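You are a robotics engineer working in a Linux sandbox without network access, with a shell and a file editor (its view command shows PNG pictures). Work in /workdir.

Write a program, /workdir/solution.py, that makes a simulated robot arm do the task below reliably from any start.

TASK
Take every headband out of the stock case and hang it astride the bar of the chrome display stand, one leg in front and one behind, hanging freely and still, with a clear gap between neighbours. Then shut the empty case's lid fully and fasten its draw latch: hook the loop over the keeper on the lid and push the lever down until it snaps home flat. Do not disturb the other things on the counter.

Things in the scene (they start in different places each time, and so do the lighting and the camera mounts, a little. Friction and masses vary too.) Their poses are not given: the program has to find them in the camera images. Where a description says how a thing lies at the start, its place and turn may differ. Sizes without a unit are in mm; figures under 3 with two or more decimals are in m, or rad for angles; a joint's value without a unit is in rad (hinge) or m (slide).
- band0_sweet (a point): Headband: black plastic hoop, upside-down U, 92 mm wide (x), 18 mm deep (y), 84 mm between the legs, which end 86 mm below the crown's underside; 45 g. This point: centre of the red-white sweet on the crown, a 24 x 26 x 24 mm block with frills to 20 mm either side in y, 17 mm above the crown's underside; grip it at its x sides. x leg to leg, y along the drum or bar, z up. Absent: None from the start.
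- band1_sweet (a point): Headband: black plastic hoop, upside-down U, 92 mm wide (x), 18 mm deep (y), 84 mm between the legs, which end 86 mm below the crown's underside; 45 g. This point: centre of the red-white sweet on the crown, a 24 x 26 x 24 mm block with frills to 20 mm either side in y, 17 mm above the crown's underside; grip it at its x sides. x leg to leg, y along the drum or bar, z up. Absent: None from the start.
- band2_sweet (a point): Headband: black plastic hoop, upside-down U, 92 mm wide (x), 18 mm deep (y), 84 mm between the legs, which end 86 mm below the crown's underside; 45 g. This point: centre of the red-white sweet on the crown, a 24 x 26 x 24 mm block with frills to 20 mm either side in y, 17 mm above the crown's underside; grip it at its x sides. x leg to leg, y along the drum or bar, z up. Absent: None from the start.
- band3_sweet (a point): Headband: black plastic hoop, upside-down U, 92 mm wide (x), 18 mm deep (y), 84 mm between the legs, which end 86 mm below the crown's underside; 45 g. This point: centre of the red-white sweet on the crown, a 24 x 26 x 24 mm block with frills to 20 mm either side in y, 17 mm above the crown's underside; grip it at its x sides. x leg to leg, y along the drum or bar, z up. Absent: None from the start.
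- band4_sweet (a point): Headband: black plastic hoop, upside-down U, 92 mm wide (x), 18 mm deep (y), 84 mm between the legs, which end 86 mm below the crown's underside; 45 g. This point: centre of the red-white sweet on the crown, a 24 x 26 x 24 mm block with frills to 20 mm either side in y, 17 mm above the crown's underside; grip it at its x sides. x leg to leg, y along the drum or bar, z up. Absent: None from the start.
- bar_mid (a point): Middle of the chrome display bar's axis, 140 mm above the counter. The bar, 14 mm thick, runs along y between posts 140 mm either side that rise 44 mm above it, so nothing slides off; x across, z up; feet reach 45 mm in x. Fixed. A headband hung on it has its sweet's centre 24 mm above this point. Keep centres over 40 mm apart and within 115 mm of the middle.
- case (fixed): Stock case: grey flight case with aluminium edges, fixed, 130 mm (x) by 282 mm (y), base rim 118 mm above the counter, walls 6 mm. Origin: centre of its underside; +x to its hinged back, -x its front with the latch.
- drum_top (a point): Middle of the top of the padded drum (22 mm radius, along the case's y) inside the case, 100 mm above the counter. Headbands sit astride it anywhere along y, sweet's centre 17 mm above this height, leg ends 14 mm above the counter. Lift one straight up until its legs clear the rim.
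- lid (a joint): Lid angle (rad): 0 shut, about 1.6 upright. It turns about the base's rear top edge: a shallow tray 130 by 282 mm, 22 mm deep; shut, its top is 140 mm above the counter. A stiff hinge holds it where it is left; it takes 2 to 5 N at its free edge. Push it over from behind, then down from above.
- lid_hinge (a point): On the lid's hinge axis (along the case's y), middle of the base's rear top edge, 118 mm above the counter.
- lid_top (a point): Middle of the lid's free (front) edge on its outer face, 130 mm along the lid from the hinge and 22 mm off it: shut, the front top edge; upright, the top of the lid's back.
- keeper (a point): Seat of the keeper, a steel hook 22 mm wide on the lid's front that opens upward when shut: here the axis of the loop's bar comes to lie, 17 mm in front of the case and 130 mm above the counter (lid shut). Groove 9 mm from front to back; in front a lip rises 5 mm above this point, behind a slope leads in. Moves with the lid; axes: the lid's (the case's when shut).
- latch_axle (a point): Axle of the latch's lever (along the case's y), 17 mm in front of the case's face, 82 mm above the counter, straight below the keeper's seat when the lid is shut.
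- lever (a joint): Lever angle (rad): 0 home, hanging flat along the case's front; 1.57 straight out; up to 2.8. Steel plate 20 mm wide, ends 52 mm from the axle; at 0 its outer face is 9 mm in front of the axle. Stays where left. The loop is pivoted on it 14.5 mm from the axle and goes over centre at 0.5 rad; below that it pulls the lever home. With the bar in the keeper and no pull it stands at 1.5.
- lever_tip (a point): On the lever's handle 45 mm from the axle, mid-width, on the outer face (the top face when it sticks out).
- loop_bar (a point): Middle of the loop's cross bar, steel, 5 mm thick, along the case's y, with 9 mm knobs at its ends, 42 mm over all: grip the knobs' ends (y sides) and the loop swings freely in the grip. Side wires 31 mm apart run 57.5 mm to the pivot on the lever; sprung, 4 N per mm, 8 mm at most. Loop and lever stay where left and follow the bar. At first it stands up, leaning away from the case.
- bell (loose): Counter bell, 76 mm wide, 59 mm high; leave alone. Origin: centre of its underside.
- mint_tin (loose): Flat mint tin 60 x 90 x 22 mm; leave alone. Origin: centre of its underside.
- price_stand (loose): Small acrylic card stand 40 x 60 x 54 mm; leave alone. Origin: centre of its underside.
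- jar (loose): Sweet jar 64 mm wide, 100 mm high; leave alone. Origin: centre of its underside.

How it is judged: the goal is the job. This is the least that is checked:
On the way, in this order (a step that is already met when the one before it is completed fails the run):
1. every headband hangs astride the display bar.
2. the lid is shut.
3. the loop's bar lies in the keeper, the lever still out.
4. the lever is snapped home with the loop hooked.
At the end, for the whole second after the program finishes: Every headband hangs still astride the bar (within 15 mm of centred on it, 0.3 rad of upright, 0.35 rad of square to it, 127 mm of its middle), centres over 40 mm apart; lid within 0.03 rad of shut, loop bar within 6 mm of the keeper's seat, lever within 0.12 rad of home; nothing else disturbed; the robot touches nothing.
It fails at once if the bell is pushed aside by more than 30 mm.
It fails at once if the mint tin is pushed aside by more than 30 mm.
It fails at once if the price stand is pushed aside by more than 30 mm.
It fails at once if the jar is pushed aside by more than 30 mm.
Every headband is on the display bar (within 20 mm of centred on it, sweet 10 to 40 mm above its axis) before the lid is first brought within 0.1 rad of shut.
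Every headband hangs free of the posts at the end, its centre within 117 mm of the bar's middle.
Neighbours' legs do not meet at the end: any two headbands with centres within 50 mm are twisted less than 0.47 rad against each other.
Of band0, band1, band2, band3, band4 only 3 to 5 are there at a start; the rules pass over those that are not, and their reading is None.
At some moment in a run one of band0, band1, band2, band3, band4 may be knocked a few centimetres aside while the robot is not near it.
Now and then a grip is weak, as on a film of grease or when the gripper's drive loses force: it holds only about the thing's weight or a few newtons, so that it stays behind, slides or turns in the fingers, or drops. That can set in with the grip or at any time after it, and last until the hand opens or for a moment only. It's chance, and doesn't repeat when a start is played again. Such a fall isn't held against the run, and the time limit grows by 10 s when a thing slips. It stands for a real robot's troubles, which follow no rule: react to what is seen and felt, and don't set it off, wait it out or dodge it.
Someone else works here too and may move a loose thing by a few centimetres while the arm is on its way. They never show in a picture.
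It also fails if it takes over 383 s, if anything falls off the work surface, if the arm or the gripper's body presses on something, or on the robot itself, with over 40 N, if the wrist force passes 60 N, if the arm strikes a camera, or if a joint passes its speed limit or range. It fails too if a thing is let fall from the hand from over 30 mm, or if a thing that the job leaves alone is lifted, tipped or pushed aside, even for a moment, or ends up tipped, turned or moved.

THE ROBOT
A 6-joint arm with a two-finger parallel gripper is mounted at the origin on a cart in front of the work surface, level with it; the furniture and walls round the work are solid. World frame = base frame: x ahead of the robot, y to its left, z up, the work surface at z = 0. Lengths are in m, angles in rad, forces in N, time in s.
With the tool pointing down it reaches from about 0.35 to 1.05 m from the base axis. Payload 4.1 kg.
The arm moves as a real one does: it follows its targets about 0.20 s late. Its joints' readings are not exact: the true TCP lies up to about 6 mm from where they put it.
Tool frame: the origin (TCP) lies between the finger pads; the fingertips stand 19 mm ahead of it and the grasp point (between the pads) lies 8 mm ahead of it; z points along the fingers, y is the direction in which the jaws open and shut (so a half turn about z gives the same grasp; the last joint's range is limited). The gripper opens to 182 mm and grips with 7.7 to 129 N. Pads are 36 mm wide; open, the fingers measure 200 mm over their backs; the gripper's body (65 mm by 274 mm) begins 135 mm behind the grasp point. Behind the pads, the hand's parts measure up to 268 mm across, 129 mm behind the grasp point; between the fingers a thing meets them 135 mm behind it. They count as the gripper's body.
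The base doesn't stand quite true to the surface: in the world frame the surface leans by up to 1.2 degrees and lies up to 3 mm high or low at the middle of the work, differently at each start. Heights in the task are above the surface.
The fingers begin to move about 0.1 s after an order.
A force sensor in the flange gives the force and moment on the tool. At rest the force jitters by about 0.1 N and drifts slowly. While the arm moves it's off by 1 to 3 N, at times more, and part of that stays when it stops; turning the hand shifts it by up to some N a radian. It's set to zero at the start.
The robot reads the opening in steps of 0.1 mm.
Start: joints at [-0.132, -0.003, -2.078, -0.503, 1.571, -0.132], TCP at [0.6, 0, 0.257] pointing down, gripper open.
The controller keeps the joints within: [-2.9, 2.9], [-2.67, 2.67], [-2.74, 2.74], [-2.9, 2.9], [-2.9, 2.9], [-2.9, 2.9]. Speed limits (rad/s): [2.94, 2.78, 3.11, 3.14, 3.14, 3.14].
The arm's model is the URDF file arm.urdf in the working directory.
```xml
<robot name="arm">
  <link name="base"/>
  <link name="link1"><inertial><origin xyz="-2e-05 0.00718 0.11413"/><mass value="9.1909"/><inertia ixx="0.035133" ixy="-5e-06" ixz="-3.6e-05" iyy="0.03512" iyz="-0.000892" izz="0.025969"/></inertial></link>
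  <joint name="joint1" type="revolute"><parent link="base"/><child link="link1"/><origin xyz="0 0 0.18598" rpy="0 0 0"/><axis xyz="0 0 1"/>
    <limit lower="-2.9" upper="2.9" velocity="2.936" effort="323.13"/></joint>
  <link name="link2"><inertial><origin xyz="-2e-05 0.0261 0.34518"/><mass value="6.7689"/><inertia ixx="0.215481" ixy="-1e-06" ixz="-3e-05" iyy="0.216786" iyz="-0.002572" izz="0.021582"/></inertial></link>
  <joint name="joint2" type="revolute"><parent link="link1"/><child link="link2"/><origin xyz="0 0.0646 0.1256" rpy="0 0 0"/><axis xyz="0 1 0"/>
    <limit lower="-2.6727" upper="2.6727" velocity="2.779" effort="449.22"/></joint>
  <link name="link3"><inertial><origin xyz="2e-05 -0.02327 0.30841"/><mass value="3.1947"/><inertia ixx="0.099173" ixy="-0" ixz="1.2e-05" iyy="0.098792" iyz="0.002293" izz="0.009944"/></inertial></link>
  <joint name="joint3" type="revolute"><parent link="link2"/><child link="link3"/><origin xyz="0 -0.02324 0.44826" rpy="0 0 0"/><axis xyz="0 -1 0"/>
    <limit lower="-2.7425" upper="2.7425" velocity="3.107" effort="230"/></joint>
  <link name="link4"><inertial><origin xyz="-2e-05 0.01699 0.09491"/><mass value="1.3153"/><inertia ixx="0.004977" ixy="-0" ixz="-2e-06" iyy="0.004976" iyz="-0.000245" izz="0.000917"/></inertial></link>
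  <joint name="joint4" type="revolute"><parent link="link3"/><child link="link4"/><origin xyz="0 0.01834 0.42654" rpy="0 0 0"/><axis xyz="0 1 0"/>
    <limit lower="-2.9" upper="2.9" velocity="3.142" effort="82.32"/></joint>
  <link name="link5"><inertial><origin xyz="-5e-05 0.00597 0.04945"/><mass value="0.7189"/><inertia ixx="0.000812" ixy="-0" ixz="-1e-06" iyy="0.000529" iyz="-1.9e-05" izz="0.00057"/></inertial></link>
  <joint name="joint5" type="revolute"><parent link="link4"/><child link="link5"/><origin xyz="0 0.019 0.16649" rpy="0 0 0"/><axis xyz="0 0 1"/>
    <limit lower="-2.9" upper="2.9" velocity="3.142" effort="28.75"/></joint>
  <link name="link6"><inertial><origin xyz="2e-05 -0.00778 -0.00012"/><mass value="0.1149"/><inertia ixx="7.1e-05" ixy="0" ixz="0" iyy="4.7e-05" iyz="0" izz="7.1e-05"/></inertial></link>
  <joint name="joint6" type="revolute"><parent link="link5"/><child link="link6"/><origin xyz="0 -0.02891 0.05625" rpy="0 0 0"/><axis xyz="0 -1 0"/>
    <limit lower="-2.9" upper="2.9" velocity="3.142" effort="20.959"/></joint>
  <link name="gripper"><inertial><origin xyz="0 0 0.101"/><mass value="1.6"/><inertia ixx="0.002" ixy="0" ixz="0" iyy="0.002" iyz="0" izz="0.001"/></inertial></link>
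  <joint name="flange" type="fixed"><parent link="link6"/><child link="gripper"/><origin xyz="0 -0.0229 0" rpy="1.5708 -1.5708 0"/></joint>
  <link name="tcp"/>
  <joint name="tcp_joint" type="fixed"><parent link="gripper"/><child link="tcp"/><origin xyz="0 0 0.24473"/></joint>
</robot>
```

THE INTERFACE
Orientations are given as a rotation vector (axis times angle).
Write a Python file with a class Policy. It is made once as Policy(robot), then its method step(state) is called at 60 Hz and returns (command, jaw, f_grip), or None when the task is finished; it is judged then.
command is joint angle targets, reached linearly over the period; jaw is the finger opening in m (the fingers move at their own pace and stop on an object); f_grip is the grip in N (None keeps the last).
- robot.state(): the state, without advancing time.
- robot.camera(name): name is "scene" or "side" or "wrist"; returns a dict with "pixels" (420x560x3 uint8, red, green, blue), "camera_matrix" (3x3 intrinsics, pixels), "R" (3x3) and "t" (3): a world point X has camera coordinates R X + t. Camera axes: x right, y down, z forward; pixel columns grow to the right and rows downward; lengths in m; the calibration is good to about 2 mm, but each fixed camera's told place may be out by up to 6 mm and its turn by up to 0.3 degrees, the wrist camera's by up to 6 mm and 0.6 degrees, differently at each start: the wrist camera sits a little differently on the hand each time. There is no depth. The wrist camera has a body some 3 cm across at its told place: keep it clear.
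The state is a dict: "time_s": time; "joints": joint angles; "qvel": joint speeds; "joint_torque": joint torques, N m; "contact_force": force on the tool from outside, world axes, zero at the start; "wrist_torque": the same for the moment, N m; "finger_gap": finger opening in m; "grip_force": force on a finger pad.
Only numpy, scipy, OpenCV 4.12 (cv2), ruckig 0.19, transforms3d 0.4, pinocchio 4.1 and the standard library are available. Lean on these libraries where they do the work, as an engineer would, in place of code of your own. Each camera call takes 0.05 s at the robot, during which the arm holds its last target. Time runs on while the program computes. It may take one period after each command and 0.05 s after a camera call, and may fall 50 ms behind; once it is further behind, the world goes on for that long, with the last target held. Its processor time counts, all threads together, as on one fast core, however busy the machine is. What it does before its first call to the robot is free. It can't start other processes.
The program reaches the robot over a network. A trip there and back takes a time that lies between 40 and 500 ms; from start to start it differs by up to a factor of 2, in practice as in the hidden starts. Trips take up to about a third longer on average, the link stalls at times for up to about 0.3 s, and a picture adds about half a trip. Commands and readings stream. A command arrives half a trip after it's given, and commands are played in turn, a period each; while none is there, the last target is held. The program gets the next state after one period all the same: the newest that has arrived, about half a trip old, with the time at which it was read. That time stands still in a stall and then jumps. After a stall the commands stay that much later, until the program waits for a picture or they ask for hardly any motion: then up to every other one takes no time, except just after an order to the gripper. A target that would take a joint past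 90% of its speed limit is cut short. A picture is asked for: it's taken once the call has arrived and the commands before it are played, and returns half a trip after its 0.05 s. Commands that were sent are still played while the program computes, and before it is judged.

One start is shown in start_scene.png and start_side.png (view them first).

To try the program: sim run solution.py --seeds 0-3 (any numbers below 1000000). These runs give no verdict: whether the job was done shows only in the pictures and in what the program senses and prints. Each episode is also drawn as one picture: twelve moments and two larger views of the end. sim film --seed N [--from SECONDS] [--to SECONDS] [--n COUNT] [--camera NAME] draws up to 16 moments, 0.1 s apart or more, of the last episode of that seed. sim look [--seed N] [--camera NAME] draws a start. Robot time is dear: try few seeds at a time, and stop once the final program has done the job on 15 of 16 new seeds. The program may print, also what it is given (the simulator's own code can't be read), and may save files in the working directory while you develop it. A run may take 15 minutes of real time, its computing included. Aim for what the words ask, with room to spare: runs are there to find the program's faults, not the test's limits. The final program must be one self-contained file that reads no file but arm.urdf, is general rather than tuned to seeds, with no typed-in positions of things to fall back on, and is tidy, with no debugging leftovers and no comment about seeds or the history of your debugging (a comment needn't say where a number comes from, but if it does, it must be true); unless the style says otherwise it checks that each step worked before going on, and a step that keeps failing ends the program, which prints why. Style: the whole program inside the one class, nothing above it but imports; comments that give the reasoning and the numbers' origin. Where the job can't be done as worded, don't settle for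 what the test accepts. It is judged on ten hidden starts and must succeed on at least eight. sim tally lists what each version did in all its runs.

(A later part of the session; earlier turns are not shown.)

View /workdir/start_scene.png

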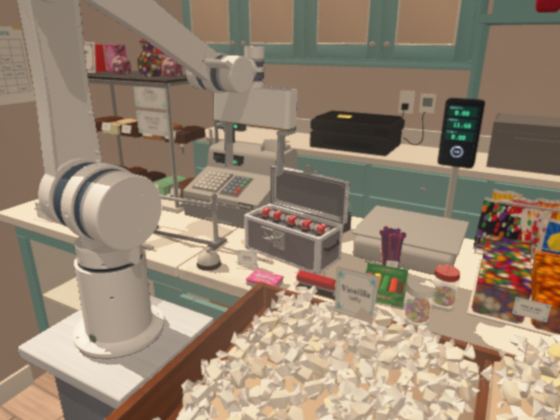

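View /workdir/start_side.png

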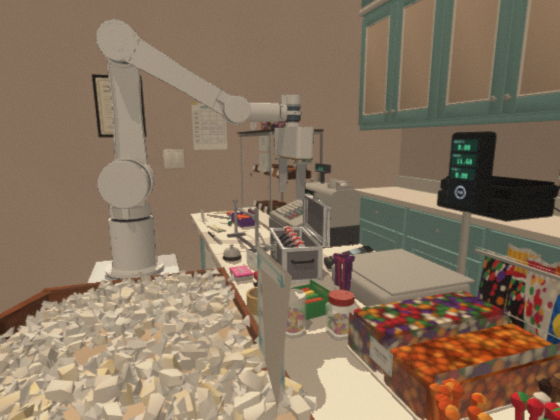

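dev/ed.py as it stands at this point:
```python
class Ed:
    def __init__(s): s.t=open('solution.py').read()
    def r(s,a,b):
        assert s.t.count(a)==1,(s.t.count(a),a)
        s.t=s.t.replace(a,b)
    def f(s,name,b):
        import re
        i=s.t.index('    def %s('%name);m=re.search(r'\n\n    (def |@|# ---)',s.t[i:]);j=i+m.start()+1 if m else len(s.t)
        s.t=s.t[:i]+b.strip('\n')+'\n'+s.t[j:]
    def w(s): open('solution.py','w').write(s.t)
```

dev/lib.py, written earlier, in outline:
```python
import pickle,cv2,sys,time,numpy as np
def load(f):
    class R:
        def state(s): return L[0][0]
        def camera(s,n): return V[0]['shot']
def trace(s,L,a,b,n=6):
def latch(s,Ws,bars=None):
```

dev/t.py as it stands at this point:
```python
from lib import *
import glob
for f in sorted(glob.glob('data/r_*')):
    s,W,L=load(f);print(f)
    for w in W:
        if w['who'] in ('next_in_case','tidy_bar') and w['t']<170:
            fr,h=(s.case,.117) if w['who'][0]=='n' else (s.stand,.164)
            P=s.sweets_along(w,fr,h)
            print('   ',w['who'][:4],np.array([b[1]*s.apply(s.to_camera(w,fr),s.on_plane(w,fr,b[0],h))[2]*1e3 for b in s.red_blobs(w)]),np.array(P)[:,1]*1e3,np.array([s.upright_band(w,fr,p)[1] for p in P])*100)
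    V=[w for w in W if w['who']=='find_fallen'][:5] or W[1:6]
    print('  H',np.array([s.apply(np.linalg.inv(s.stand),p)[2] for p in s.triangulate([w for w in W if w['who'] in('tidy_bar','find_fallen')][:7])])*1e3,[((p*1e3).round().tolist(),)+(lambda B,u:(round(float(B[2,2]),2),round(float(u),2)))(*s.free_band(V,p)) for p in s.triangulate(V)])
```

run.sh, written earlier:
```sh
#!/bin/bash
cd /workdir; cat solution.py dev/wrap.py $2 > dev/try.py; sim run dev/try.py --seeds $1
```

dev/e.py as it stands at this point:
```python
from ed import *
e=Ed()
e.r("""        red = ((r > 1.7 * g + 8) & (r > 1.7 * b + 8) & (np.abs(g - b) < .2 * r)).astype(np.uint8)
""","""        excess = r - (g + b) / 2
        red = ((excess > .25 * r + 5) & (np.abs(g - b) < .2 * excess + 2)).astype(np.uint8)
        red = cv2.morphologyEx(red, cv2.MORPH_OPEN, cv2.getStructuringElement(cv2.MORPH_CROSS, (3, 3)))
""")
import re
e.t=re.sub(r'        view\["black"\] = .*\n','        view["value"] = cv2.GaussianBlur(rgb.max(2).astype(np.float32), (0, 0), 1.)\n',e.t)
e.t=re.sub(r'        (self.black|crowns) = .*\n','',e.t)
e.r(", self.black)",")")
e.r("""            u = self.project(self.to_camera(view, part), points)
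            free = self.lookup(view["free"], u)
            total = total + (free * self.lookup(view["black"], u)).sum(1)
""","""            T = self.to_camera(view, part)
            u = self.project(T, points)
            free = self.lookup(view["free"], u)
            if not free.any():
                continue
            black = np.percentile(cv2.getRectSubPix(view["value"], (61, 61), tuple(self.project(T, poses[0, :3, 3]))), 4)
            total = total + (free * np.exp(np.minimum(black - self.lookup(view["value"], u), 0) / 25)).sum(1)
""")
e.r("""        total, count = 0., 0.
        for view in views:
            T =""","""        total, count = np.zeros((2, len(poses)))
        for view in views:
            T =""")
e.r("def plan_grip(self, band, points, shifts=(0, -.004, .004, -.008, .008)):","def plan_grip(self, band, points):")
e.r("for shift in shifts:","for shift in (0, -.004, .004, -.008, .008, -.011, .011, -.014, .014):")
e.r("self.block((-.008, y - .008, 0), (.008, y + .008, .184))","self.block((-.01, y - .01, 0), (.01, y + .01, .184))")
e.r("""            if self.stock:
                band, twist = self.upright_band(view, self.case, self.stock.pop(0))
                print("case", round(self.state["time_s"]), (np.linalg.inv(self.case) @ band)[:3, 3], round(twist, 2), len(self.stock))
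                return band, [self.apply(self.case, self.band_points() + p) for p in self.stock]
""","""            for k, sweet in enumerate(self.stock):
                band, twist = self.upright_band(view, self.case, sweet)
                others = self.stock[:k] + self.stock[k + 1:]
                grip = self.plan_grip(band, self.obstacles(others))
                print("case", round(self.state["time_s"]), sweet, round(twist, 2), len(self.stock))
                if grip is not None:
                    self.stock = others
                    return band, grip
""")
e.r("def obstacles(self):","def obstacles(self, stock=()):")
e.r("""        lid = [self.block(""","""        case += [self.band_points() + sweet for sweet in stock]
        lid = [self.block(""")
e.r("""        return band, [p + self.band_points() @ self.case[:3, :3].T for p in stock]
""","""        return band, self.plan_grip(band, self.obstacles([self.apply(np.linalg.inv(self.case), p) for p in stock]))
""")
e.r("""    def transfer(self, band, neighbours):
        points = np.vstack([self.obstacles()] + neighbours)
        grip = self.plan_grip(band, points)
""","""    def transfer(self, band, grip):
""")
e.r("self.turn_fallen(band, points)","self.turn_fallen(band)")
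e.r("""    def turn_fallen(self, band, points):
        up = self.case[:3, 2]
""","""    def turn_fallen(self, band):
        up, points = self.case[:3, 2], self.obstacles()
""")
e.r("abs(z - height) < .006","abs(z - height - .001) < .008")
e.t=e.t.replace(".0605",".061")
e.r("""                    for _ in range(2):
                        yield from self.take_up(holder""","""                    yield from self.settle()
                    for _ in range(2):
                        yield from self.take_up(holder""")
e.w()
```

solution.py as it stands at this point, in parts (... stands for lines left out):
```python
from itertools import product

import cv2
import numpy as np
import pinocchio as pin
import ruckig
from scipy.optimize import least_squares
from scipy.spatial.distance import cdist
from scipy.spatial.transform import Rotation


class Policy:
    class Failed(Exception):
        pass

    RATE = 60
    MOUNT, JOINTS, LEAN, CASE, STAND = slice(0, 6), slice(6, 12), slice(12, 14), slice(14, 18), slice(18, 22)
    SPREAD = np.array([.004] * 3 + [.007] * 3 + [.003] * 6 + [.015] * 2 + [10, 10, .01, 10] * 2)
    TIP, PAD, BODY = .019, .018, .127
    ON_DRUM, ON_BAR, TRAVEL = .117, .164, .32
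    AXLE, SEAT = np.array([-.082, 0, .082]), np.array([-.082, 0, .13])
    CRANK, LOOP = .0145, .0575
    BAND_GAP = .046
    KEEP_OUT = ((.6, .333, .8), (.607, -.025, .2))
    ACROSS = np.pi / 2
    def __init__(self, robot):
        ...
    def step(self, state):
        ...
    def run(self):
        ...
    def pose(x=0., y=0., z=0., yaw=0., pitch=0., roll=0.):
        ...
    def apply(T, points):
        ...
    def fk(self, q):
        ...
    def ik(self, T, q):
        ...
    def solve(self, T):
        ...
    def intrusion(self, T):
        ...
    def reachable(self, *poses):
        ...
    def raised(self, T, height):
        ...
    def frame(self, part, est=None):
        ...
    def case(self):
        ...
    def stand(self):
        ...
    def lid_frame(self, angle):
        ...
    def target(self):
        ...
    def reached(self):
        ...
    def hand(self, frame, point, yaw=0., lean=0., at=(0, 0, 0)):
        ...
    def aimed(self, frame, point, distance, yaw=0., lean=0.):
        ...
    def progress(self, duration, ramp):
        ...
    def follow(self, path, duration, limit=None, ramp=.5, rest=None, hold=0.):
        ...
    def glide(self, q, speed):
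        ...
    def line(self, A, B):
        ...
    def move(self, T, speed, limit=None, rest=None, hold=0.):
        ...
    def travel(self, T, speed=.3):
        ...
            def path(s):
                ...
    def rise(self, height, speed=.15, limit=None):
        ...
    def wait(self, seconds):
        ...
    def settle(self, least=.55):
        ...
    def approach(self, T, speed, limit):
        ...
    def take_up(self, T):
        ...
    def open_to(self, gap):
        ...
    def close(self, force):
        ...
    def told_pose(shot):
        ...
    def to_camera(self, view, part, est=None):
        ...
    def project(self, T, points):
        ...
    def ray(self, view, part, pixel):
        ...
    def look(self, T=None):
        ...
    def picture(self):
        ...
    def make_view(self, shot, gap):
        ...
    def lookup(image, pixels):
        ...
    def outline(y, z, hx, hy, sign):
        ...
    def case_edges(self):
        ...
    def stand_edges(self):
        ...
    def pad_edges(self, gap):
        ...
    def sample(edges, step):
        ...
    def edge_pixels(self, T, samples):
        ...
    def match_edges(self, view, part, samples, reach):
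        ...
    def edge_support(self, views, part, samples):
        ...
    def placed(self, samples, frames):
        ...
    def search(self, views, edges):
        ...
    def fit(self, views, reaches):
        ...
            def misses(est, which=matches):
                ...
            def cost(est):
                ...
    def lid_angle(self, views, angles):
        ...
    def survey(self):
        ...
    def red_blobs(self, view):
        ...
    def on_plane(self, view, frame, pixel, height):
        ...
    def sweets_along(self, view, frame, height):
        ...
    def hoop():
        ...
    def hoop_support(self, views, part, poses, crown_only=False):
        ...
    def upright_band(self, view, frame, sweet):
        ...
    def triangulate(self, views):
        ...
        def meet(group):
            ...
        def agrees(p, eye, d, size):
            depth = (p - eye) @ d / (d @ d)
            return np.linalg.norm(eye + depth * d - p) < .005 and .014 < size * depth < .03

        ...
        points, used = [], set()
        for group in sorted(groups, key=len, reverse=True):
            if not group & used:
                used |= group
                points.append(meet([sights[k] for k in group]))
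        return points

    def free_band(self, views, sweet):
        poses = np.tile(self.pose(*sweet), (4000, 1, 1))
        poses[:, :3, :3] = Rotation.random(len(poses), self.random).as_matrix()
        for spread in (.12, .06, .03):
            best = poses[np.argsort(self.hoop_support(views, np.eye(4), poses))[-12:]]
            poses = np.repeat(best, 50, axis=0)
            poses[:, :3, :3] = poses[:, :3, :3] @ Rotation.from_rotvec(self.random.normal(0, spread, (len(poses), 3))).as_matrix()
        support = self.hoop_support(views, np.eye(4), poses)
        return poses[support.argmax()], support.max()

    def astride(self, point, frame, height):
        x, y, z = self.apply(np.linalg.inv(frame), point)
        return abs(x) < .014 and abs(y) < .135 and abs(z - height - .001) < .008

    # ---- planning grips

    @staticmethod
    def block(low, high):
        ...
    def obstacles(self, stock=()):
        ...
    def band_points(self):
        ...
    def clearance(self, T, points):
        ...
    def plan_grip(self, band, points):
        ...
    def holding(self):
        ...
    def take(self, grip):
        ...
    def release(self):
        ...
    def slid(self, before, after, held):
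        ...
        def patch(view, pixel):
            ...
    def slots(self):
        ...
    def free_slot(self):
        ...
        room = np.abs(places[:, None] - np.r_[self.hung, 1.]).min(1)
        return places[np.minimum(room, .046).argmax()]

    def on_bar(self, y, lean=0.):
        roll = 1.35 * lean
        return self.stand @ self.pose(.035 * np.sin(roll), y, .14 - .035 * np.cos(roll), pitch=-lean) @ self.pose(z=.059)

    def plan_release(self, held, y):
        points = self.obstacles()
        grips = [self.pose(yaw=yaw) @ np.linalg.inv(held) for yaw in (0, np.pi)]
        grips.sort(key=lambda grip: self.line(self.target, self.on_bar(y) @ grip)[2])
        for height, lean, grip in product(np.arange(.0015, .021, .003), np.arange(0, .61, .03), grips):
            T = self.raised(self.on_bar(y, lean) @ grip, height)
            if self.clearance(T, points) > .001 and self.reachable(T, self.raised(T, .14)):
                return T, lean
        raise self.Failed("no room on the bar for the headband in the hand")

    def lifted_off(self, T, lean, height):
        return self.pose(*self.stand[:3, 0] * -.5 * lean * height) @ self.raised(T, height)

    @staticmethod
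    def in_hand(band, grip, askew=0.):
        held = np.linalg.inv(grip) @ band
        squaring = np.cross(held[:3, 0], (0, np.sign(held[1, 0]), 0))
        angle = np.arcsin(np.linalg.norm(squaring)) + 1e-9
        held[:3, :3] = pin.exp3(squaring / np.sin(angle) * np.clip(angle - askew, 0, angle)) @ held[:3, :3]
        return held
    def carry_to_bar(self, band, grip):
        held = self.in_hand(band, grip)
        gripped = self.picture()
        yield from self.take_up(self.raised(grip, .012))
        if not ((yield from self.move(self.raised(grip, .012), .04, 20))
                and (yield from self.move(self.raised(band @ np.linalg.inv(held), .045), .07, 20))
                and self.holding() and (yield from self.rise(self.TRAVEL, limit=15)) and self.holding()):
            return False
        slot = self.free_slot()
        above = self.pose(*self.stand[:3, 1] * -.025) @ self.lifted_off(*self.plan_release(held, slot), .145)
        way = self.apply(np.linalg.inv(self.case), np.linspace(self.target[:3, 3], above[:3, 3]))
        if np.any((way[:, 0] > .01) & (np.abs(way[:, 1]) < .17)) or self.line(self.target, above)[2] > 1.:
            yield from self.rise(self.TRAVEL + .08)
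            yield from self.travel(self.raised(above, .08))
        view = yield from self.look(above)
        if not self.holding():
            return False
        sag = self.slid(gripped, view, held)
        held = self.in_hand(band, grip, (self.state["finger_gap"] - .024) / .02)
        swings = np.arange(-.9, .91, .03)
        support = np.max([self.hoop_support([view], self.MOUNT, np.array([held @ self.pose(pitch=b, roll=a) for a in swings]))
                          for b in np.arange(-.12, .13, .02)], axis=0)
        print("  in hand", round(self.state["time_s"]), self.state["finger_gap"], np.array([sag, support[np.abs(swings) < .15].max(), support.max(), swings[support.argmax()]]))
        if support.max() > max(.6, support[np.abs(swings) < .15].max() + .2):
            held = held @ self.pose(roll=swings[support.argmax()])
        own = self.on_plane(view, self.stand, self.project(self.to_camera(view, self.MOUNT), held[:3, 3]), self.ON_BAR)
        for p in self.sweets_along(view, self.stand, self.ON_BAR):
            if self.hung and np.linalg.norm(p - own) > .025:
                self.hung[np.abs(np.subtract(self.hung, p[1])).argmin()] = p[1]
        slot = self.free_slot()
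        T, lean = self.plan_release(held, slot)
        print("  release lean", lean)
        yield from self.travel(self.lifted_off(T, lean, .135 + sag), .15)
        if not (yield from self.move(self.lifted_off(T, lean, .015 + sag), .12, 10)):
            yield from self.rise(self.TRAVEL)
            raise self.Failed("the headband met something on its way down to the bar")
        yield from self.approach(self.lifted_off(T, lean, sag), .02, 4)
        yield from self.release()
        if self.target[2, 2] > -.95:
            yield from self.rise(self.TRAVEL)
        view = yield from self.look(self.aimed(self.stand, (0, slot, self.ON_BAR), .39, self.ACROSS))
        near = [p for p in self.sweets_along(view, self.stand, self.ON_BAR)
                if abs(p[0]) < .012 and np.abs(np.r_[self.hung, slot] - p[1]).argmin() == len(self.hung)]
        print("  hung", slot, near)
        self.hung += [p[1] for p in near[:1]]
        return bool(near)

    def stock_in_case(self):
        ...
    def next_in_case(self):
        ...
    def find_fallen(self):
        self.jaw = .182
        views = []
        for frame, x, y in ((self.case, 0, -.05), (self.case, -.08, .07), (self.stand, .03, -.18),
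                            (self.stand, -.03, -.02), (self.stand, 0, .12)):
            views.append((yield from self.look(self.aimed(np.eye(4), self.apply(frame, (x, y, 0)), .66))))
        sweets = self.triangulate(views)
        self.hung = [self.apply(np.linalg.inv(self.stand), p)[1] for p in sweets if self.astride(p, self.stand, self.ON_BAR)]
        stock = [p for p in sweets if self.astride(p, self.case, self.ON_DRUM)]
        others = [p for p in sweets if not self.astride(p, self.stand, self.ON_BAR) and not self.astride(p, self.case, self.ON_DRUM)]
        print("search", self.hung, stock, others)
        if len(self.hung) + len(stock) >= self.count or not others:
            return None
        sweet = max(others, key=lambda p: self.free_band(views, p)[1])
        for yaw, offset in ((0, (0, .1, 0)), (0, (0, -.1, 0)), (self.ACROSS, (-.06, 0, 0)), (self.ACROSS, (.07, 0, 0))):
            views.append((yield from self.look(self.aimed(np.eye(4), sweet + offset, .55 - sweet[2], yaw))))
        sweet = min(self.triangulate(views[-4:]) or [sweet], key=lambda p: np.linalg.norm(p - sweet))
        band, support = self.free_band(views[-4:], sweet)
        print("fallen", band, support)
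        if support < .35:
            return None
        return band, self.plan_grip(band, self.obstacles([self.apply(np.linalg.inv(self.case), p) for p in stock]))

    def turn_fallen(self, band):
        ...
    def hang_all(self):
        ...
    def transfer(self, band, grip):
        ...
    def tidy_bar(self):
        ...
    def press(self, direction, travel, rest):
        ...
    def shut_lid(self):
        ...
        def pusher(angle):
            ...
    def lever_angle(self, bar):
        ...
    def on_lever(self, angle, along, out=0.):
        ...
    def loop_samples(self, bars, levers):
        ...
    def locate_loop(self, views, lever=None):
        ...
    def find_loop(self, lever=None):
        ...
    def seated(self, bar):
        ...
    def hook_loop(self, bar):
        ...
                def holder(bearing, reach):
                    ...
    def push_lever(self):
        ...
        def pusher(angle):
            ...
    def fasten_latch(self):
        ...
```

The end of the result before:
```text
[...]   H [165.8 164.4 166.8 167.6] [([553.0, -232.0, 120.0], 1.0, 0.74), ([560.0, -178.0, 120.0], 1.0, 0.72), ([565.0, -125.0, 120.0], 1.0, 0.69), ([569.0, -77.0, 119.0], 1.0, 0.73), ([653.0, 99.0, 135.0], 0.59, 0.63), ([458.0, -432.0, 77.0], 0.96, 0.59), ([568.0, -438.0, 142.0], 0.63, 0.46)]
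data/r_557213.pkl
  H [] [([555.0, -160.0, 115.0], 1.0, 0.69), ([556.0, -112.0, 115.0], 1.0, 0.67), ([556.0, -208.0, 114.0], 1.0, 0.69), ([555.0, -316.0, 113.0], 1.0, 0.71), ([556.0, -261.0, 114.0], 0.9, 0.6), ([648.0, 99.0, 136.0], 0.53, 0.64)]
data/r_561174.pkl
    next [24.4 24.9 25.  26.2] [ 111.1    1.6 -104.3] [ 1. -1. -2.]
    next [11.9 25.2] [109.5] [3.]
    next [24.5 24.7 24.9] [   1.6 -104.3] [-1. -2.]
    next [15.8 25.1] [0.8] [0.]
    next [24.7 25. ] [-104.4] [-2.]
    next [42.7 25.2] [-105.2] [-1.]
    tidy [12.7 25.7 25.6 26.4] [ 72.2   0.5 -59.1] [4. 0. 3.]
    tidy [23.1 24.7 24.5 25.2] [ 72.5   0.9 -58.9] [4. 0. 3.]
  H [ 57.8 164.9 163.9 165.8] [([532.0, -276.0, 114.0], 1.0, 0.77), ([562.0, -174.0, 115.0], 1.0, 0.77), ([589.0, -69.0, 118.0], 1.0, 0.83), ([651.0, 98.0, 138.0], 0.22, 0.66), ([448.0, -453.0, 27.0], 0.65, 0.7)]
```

```bash
cd /workdir; cat > dev/e.py <<'E'
from ed import *
e=Ed()
e.r("""    def red_blobs(self, view):
        r, g, b = cv2.split(cv2.GaussianBlur(view["rgb"], (0, 0), .7).astype(np.float32))
""","""    @staticmethod
    def red_mask(rgb):
        r, g, b = cv2.split(cv2.GaussianBlur(rgb, (0, 0), .7).astype(np.float32))
""")
e.r("""        red = cv2.morphologyEx(red, cv2.MORPH_CLOSE, cv2.getStructuringElement(cv2.MORPH_ELLIPSE, (7, 7)))
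        blobs = []
""","""        return cv2.morphologyEx(red, cv2.MORPH_CLOSE, cv2.getStructuringElement(cv2.MORPH_ELLIPSE, (7, 7)))

    def red_blobs(self, view):
        red, blobs = view["red"], []
""")
e.r("""        view["free"] = np.zeros""","""        view["red"] = self.red_mask(rgb)
        view["free"] = np.zeros""")
e.r("""        self.count = len(self.stock)
""","""        self.count, self.first_views = len(self.stock), views
""")
e.r("""    def astride(self""","""    def red_from_start(self, point):
        if np.all(np.abs(self.apply(np.linalg.inv(self.case), point)[:2]) < (.07, .145)):
            return False
        pixels = [(view, self.project(self.to_camera(view, np.eye(4)), [point])) for view in self.first_views]
        red = [self.lookup(view["red"], u)[0] for view, u in pixels if self.lookup(view["free"], u)[0]]
        return 2 * sum(red) >= max(len(red), 1)

    def astride(self""")
e.r("""not self.astride(p, self.case, self.ON_DRUM)]
        print("search\"""","""not self.astride(p, self.case, self.ON_DRUM)
                  and not self.red_from_start(p)]
        print("search\"""")
e.r("if support < .35:","if support < .4:")
e.w()
E
python3 dev/e.py; cat > dev/drop.py <<'E'

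_W=Policy
class Policy(_W):
    _n=0;_open=0
    def step(s,st):
        if s._n and (len(s.hung)>=1 and 'carry' not in s._l[-1][3] or st['time_s']>190): s.job=iter(())
        r=super().step(st)
        if r is None: return r
        if not s._n and 'carry_to_bar' in s._l[-1][3]:
            y=DROPY[int(s.est[17]*1e2)%len(DROPY)]
            if s.target[2,3]>.25 and s.target[1,3]>y: s._n=1;s._open=25;print('DROP',st['time_s'],y)
        if s._open: s._open-=1;return r[0],.027,r[2]
        return r
DROPY=[0.08,0.14]
E
dev/run.sh 10-12 dev/drop.py
```

```text
seed 10: ran (52.98 s, 1.86 s of it while the program computed)
  peaks (forces smoothed over 0.04 s; joint_speed as a share of its limit): {'wrist_N': 5.1, 'joint_speed': 0.52}; upsets: ['band1 knocked at 16.8 s']
  printed:
    [0.1172 0.1168 0.1177]
    3 headbands in the case, lid at 1.62 rad [5.5938 3.869 ]
    case 26 [-0.0005  0.0566  0.117 ] 0.02 3
      grip [ 0.03   -0.     -0.9996 -0.0003 -0.      0.0114]
    DROP 37.2667 0.08
    A headband did not reach the bar; looking for it
    search [np.float64(-0.06497101414750599)] [array([ 0.5499, -0.3126,  0.1156]), array([ 0.5543, -0.263 ,  0.116 ])] []
    PEAKS []
    data/r_557211.pkl [   4.2   -1.4   -1.1    6.6    3.6    3.3    0.     1.3   -2.7    4.6    0.7    9.1   11.9    6.9  557.  -211.7   -0.6  -87.2  473.5  173.1    4.1  168.5]
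seed 11: ran (65.76 s, 2.11 s of it while the program computed)
  peaks (forces smoothed over 0.04 s; joint_speed as a share of its limit): {'wrist_N': 5.54, 'joint_speed': 0.52}; upsets: ['band3 knocked at 24.0 s']
  printed:
    [0.1177 0.1174 0.1177]
    3 headbands in the case, lid at 1.63 rad [5.0938 3.2262]
    case 27 [-0.0002  0.0526  0.117 ] -0.12 3
      grip [ 0.06    0.     -0.9982 -0.0007  0.008   0.0117]
    DROP 39.0833 0.08
    A headband did not reach the bar; looking for it
    search [] [array([ 0.5564, -0.227 ,  0.1147]), array([ 0.5548, -0.3328,  0.1167])] [array([0.2918, 0.201 , 0.0335])]
    fallen [[ 0.0474  0.7031 -0.7095  0.2916]
     [-0.0818  0.7107  0.6988  0.201 ]
     [ 0.9955  0.0249  0.0912  0.0352]
     [ 0.      0.      0.      1.    ]] 0.7694809497931064
    Stopped: a headband lies where the hand cannot grip it
    PEAKS []
    data/r_557226.pkl [   0.4   -2.8   -0.7    0.2   -8.6    4.4    0.     1.    -2.3    5.2    1.1    7.6   -6.4   -6.7  557.7 -226.9   -2.5  -24.   423.3  226.    -5.3 -244. ]
seed 12: ran (62.78 s, 2.53 s of it while the program computed)
  peaks (forces smoothed over 0.04 s; joint_speed as a share of its limit): {'wrist_N': 2.5, 'joint_speed': 0.52}; upsets: ['band2 knocked at 15.7 s']
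  printed:
    [0.1181 0.118  0.1189 0.1186]
    4 headbands in the case, lid at 1.61 rad [5.6406 3.9524]
    case 26 [-0.0002  0.1062  0.117 ] 0.02 3
      grip [ 0.06   -0.     -0.9982 -0.0007 -0.      0.0117]
    DROP 37.1583 0.14
    A headband did not reach the bar; looking for it
    search [] [array([ 0.5352, -0.1663,  0.1192]), array([ 0.5424, -0.1177,  0.1189]), array([ 0.5192, -0.2806,  0.12  ])] [array([0.4842, 0.0482, 0.0314])]
    fallen [[ 0.8852 -0.0839  0.4577  0.4837]
     [ 0.4578 -0.0193 -0.8889  0.0527]
     [ 0.0834  0.9963  0.0213  0.0062]
     [ 0.      0.      0.      1.    ]] 0.4850668846032558
    Stopped: a headband lies where the hand cannot grip it
    PEAKS []
    data/r_535176.pkl [   0.4    2.     6.6    1.1    5.2    4.     0.     1.2   -2.8    4.3    1.6    7.8  -13.    -9.4  535.8 -176.8    1.  -153.7  461.3  190.3   -2.5 -150.7]
seed 10 drawn, picture: /workdir/pics/film_20_10.png
seed 11 drawn, picture: /workdir/pics/film_20_11.png
seed 12 drawn, picture: /workdir/pics/film_20_12.png
3 run
```

```bash
cd /workdir; cat >> dev/lib.py <<'E'
def fallen(s,V,near):
    p=min(s.triangulate(V),key=lambda p:np.linalg.norm(p-near));B,u=s.free_band(V,p);ims=[];print(p*1e3,u)
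    for w in V:
        T=s.to_camera(w,np.eye(4));c=s.project(T,p)
        im=cv2.resize(cv2.getRectSubPix(w['rgb'],(220,220),tuple(c)),None,fx=2,fy=2)
        for a in s.project(T,s.apply(B,s.hoop())): cv2.circle(im,tuple(((a-c+110)*2).astype(int)),1,(0,255,0),-1)
        for _,z,h in s.red_blobs(w): cv2.polylines(im,[((h-c+110)*2).astype(int)],True,(0,255,255))
        ims.append(im)
    return ims
E
cat > dev/t.py <<'E'
from lib import *
ims=[]
for f,n in (('557226',(.29,.2,.03)),('535176',(.48,.05,.02))):
    s,W,L=load(f'data/r_{f}.pkl');ims+=fallen(s,W[-4:],n)
mont(ims,4)
E
python3 dev/t.py; sim film --seed 12 --from 37 --to 39 --n 8 --camera wrist
```

View /workdir/data/m.png

```text
[291.6 201.   35.2] 0.7686971150911771
[483.7  52.7   6.2] 0.4888623310969426
picture: /workdir/pics/part_0_12.png
```

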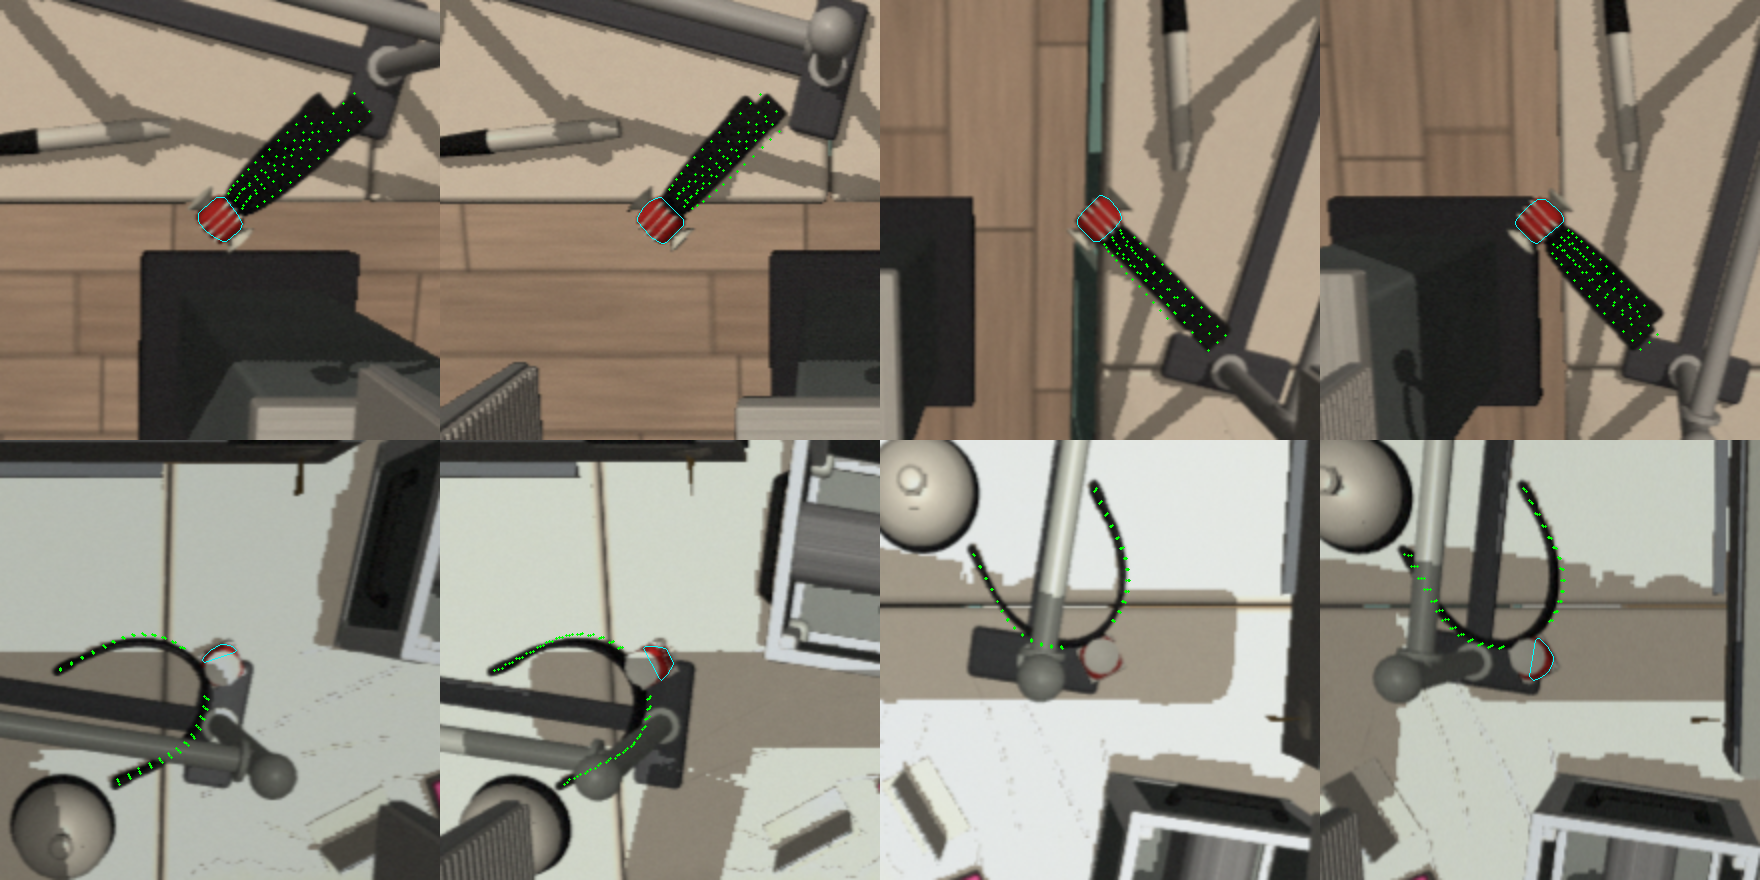

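```bash
cd /workdir; cat > dev/e.py <<'E'
from ed import *
e=Ed()
e.f('free_band','''
    def free_band(self, views, sweet):
        poses = np.tile(self.pose(*sweet), (4000, 1, 1))
        poses[:, :3, :3] = Rotation.random(len(poses), self.random).as_matrix()
        for spread in (.12, .1, .07, .05, .03, .02, .01, 0):
            support = self.hoop_support(views, np.eye(4), poses) - 2 * np.linalg.norm(poses[:, :3, 3] - sweet, axis=1)
            poses = np.repeat(poses[np.argsort(-support)[:12]], 50, axis=0)
            change = np.tile(np.eye(4), (len(poses), 1, 1))
            change[:, :3, :3] = Rotation.from_rotvec(self.random.normal(0, spread, (len(poses), 3))).as_matrix()
            change[:, :3, 3] = self.random.normal(0, .04 * spread, (len(poses), 3))
            poses = poses @ change
        return poses[0], support.max()
''')
e.r("< .005 and .014 < size * depth < .03","< .007 and .01 < size * depth < .03")
e.f('turn_fallen','XXX');e.r("XXX\n\n","")
e.f('plan_grip','''
    def plan_grip(self, band, points):
        options = []
        for swing, lean, yaw in product(np.radians(np.arange(-90, 91, 15)), np.arange(-.45, .46, .03), (self.ACROSS, -self.ACROSS)):
            past, aside = min(.008, .0146 * np.cos(swing) - .009 * abs(np.sin(swing)) - .001), 0.
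            if past < .002:
                past, aside = .007, .006 * np.sign(swing)
            T = self.hand(band @ self.pose(roll=swing), (0, aside, 0), yaw, lean, (0, 0, self.TIP - past + .012 * abs(lean)))
            tilt, turn = np.arccos(np.clip(-T[2, 2], -1, 1)), self.line(self.target, T)[2]
            if tilt < .8:
                options.append((abs(swing) + 2 * abs(lean) + 2 * tilt + .05 * turn, T, yaw, aside))
        for _, T, yaw, aside in sorted(options, key=lambda option: option[0]):
            if self.reachable(T, self.raised(T, .1), self.raised(T, .2)):
                for shift in (0, -.004, .004, -.008, .008, -.011, .011, -.014, .014):
                    grip = T @ self.pose(x=shift * np.sign(yaw))
                    if shift * aside >= 0 and abs(shift + aside) < .015 and all(
                            self.clearance(self.raised(grip, z), points) > .004 for z in (0, .04, .1)):
                        return grip
        return None
''')
e.f('on_bar','''
    def on_bar(self, y, lean=0., swing=0.):
        around = 1.35 * lean
        crown = self.stand @ self.pose(.035 * np.sin(around), y, .14 - .035 * np.cos(around), pitch=-lean)
        return crown @ self.pose(z=.042 + .009 * abs(np.sin(swing)), roll=swing) @ self.pose(z=.017)
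''')
e.f('plan_release','''
    def plan_release(self, held, y):
        points = self.obstacles()
        grips = [self.pose(yaw=yaw) @ np.linalg.inv(held) for yaw in (0, np.pi)]
        grips.sort(key=lambda grip: self.line(self.target, self.on_bar(y) @ grip)[2])
        for height, lean, grip, most in product(np.arange(.0015, .021, .003), np.arange(0, .61, .03), grips, (1., .8)):
            slant = np.arctan2(grip[1, 2], -grip[2, 2])
            band = self.on_bar(y, lean, np.clip(slant, -most, most) - slant)
            legs = self.apply(np.linalg.inv(self.stand) @ band, self.hoop())[:, 1]
            T = self.raised(band @ grip, height)
            if (not any(legs.min() - .009 < other < legs.max() + .009 for other in self.hung)
                    and self.clearance(T, points) > .001 and self.reachable(T, self.raised(T, .14))):
                return T, lean
        raise self.Failed("no room on the bar for the headband in the hand")
''')
e.f('transfer','''
    def transfer(self, band, grip):
        if grip is None:
            raise self.Failed("a headband has fallen where the hand has no room to grip it")
        print("  grip", (np.linalg.inv(band) @ grip)[:3, 2:].T.ravel())
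        if self.line(self.target, grip)[2] > .4 or np.linalg.norm((self.target - grip)[:2, 3]) > .09:
            yield from self.travel(self.raised(grip, self.TRAVEL + .02 - grip[2, 3]))
        if (yield from self.take(grip)) and (yield from self.carry_to_bar(band, grip)):
            return True
        if self.jaw == 0 and self.state["finger_gap"] > .003:
            yield from self.travel(self.raised(grip, self.target[2, 3] - grip[2, 3]))
            yield from self.approach(self.raised(grip, .003), .05, 8)
        yield from self.open_to(self.BAND_GAP)
        yield from self.rise(self.TRAVEL)
        return False
''')
e.r("from scipy.spatial.distance import cdist\n","")
e.r("""for yaw, offset in ((0, (0, .1, 0)), (0, (0, -.1, 0)), (self.ACROSS, (-.06, 0, 0)), (self.ACROSS, (.07, 0, 0))):""","""for yaw, offset in ((0, (0, .16, 0)), (0, (0, -.16, 0)), (self.ACROSS, (-.1, -.04, 0)), (self.ACROSS, (.07, .04, 0))):""")
e.w()
E
python3 dev/e.py
cat > dev/drop.py <<'E'

_W=Policy
class Policy(_W):
    _n=0;_open=0;_last=0
    def step(s,st):
        if s._n>=len(DROPS) and (len(s.hung)>=1 and 'carry' not in s._l[-1][3]): s.job=iter(())
        r=super().step(st)
        if r is None: return r
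        if s._n<len(DROPS) and 'carry_to_bar' in s._l[-1][3] and st['time_s']>s._last+15:
            z,y=DROPS[s._n]
            if s.target[2,3]>z and s.target[1,3]>y: s._n+=1;s._open=25;s._last=st['time_s'];print('DROP',st['time_s'],z,y)
        if s._open: s._open-=1;return r[0],.028,r[2]
        return r
DROPS=[(.19,-1),(.27,-1),(.25,-.04)]
E
dev/run.sh 9,16 dev/drop.py
```

```text
seed 9: ran (127.97 s, 2.38 s of it while the program computed)
  peaks (forces smoothed over 0.04 s; joint_speed as a share of its limit): {'wrist_N': 5.64, 'joint_speed': 0.53}; upsets: ['band3 knocked at 40.5 s']
  printed:
    [0.1189 0.1187 0.1177 0.1177]
    4 headbands in the case, lid at 1.59 rad [5.2031 3.5714]
    case 27 [-0.0004  0.0559  0.117 ] 0.03 4
      grip [ 0.06    0.     -0.9982 -0.0007  0.      0.0117]
    DROP 36.2833 0.19 -1
    A headband did not reach the bar; looking for it
    search [] [array([ 0.5541, -0.124 ,  0.1172]), array([ 0.556 , -0.2009,  0.1177]), array([ 0.5584, -0.2523,  0.1177]), array([ 0.5623, -0.3101,  0.1169])] []
    case 55 [0.0027 0.0789 0.117 ] 0.17 4
      grip [ 0.1197 -0.     -0.9928 -0.0015 -0.      0.0124]
    DROP 65.5083 0.27 -1
    A headband did not reach the bar; looking for it
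    search [] [array([ 0.5493, -0.1221,  0.1178]), array([ 0.5559, -0.2009,  0.1175]), array([ 0.5583, -0.2524,  0.1174]), array([ 0.562 , -0.31  ,  0.1186])] []
    case 88 [-0.002   0.0809  0.117 ] -0.03 4
      grip [ 0.06    0.     -0.9982 -0.0007  0.      0.0117]
    DROP 98.8083 0.25 -0.04
    A headband did not reach the bar; looking for it
    search [] [array([ 0.556 , -0.201 ,  0.1177]), array([ 0.5584, -0.2524,  0.1175]), array([ 0.562 , -0.31  ,  0.1187])] [array([ 0.3584, -0.1237,  0.0279])]
    fallen [[ 0.0906 -0.984   0.1534  0.3551]
     [-0.3135 -0.1744 -0.9334 -0.1216]
     [ 0.9453  0.0365 -0.3243  0.0196]
     [ 0.      0.      0.      1.    ]] 0.8119237596998504
    Stopped: a headband has fallen where the hand has no room to grip it
    PEAKS []
    data/r_554204.pkl [  -1.3   -0.1    4.2    2.5   -2.4   -2.8   -0.     0.5   -2.9    4.2    0.4    9.9    9.    -6.9  555.  -204.3   -1.7   63.3  460.1  256.5   -2.9  205.6]
seed 16: ran (120.72 s, 2.14 s of it while the program computed)
  peaks (forces smoothed over 0.04 s; joint_speed as a share of its limit): {'wrist_N': 6.24, 'joint_speed': 0.51}
  printed:
    [0.1173 0.1185 0.1189]
    3 headbands in the case, lid at 1.61 rad [5.3438 3.    ]
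    case 27 [-0.0002  0.0538  0.117 ] -0.02 3
      grip [ 0.06   -0.     -0.9982 -0.0007 -0.      0.0117]
    DROP 35.7583 0.19 -1
    A headband did not reach the bar; looking for it
    search [] [array([ 0.5526, -0.1454,  0.1211]), array([ 0.5101, -0.3007,  0.1215]), array([ 0.5245, -0.251 ,  0.1215])] []
    case 53 [-0.0011  0.0523  0.117 ] 0.0 3
      grip [ 0.03   -0.     -0.9996 -0.0003  0.      0.0114]
    DROP 63.05 0.27 -1
    A headband did not reach the bar; looking for it
    search [] [array([ 0.5528, -0.1472,  0.121 ]), array([ 0.5099, -0.3006,  0.1216]), array([ 0.5245, -0.2509,  0.1219])] [array([ 0.483 , -0.3907,  0.2286])]
    case 83 [-0.0006  0.0505  0.117 ] 0.0 3
      grip [ 0.03   -0.     -0.9996 -0.0003 -0.      0.0114]
    DROP 94.1333 0.25 -0.04
    A headband did not reach the bar; looking for it
    search [] [array([ 0.5098, -0.3006,  0.1222]), array([ 0.5245, -0.2508,  0.122 ])] [array([0.3689, 0.0987, 0.0454]), array([ 0.4832, -0.3906,  0.2286])]
    fallen [[ 0.048  -0.8493 -0.5258  0.3676]
     [-0.0818 -0.528   0.8453  0.0975]
     [-0.9955  0.0024 -0.0948  0.0377]
     [ 0.      0.      0.      1.    ]] 0.7800040893570181
    Stopped: a headband has fallen where the hand has no room to grip it
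    PEAKS []
    data/r_538198.pkl [   2.    -2.3    4.7   -0.5   -2.5    6.2   -0.     1.1   -2.3    5.2    1.5    8.6    4.7  -10.1  538.6 -198.1    2.4 -273.4  489.   308.8   -1.2 -174.8]
seed 9 drawn, picture: /workdir/pics/film_22_9.png
seed 16 drawn, picture: /workdir/pics/film_22_16.png
2 run
```

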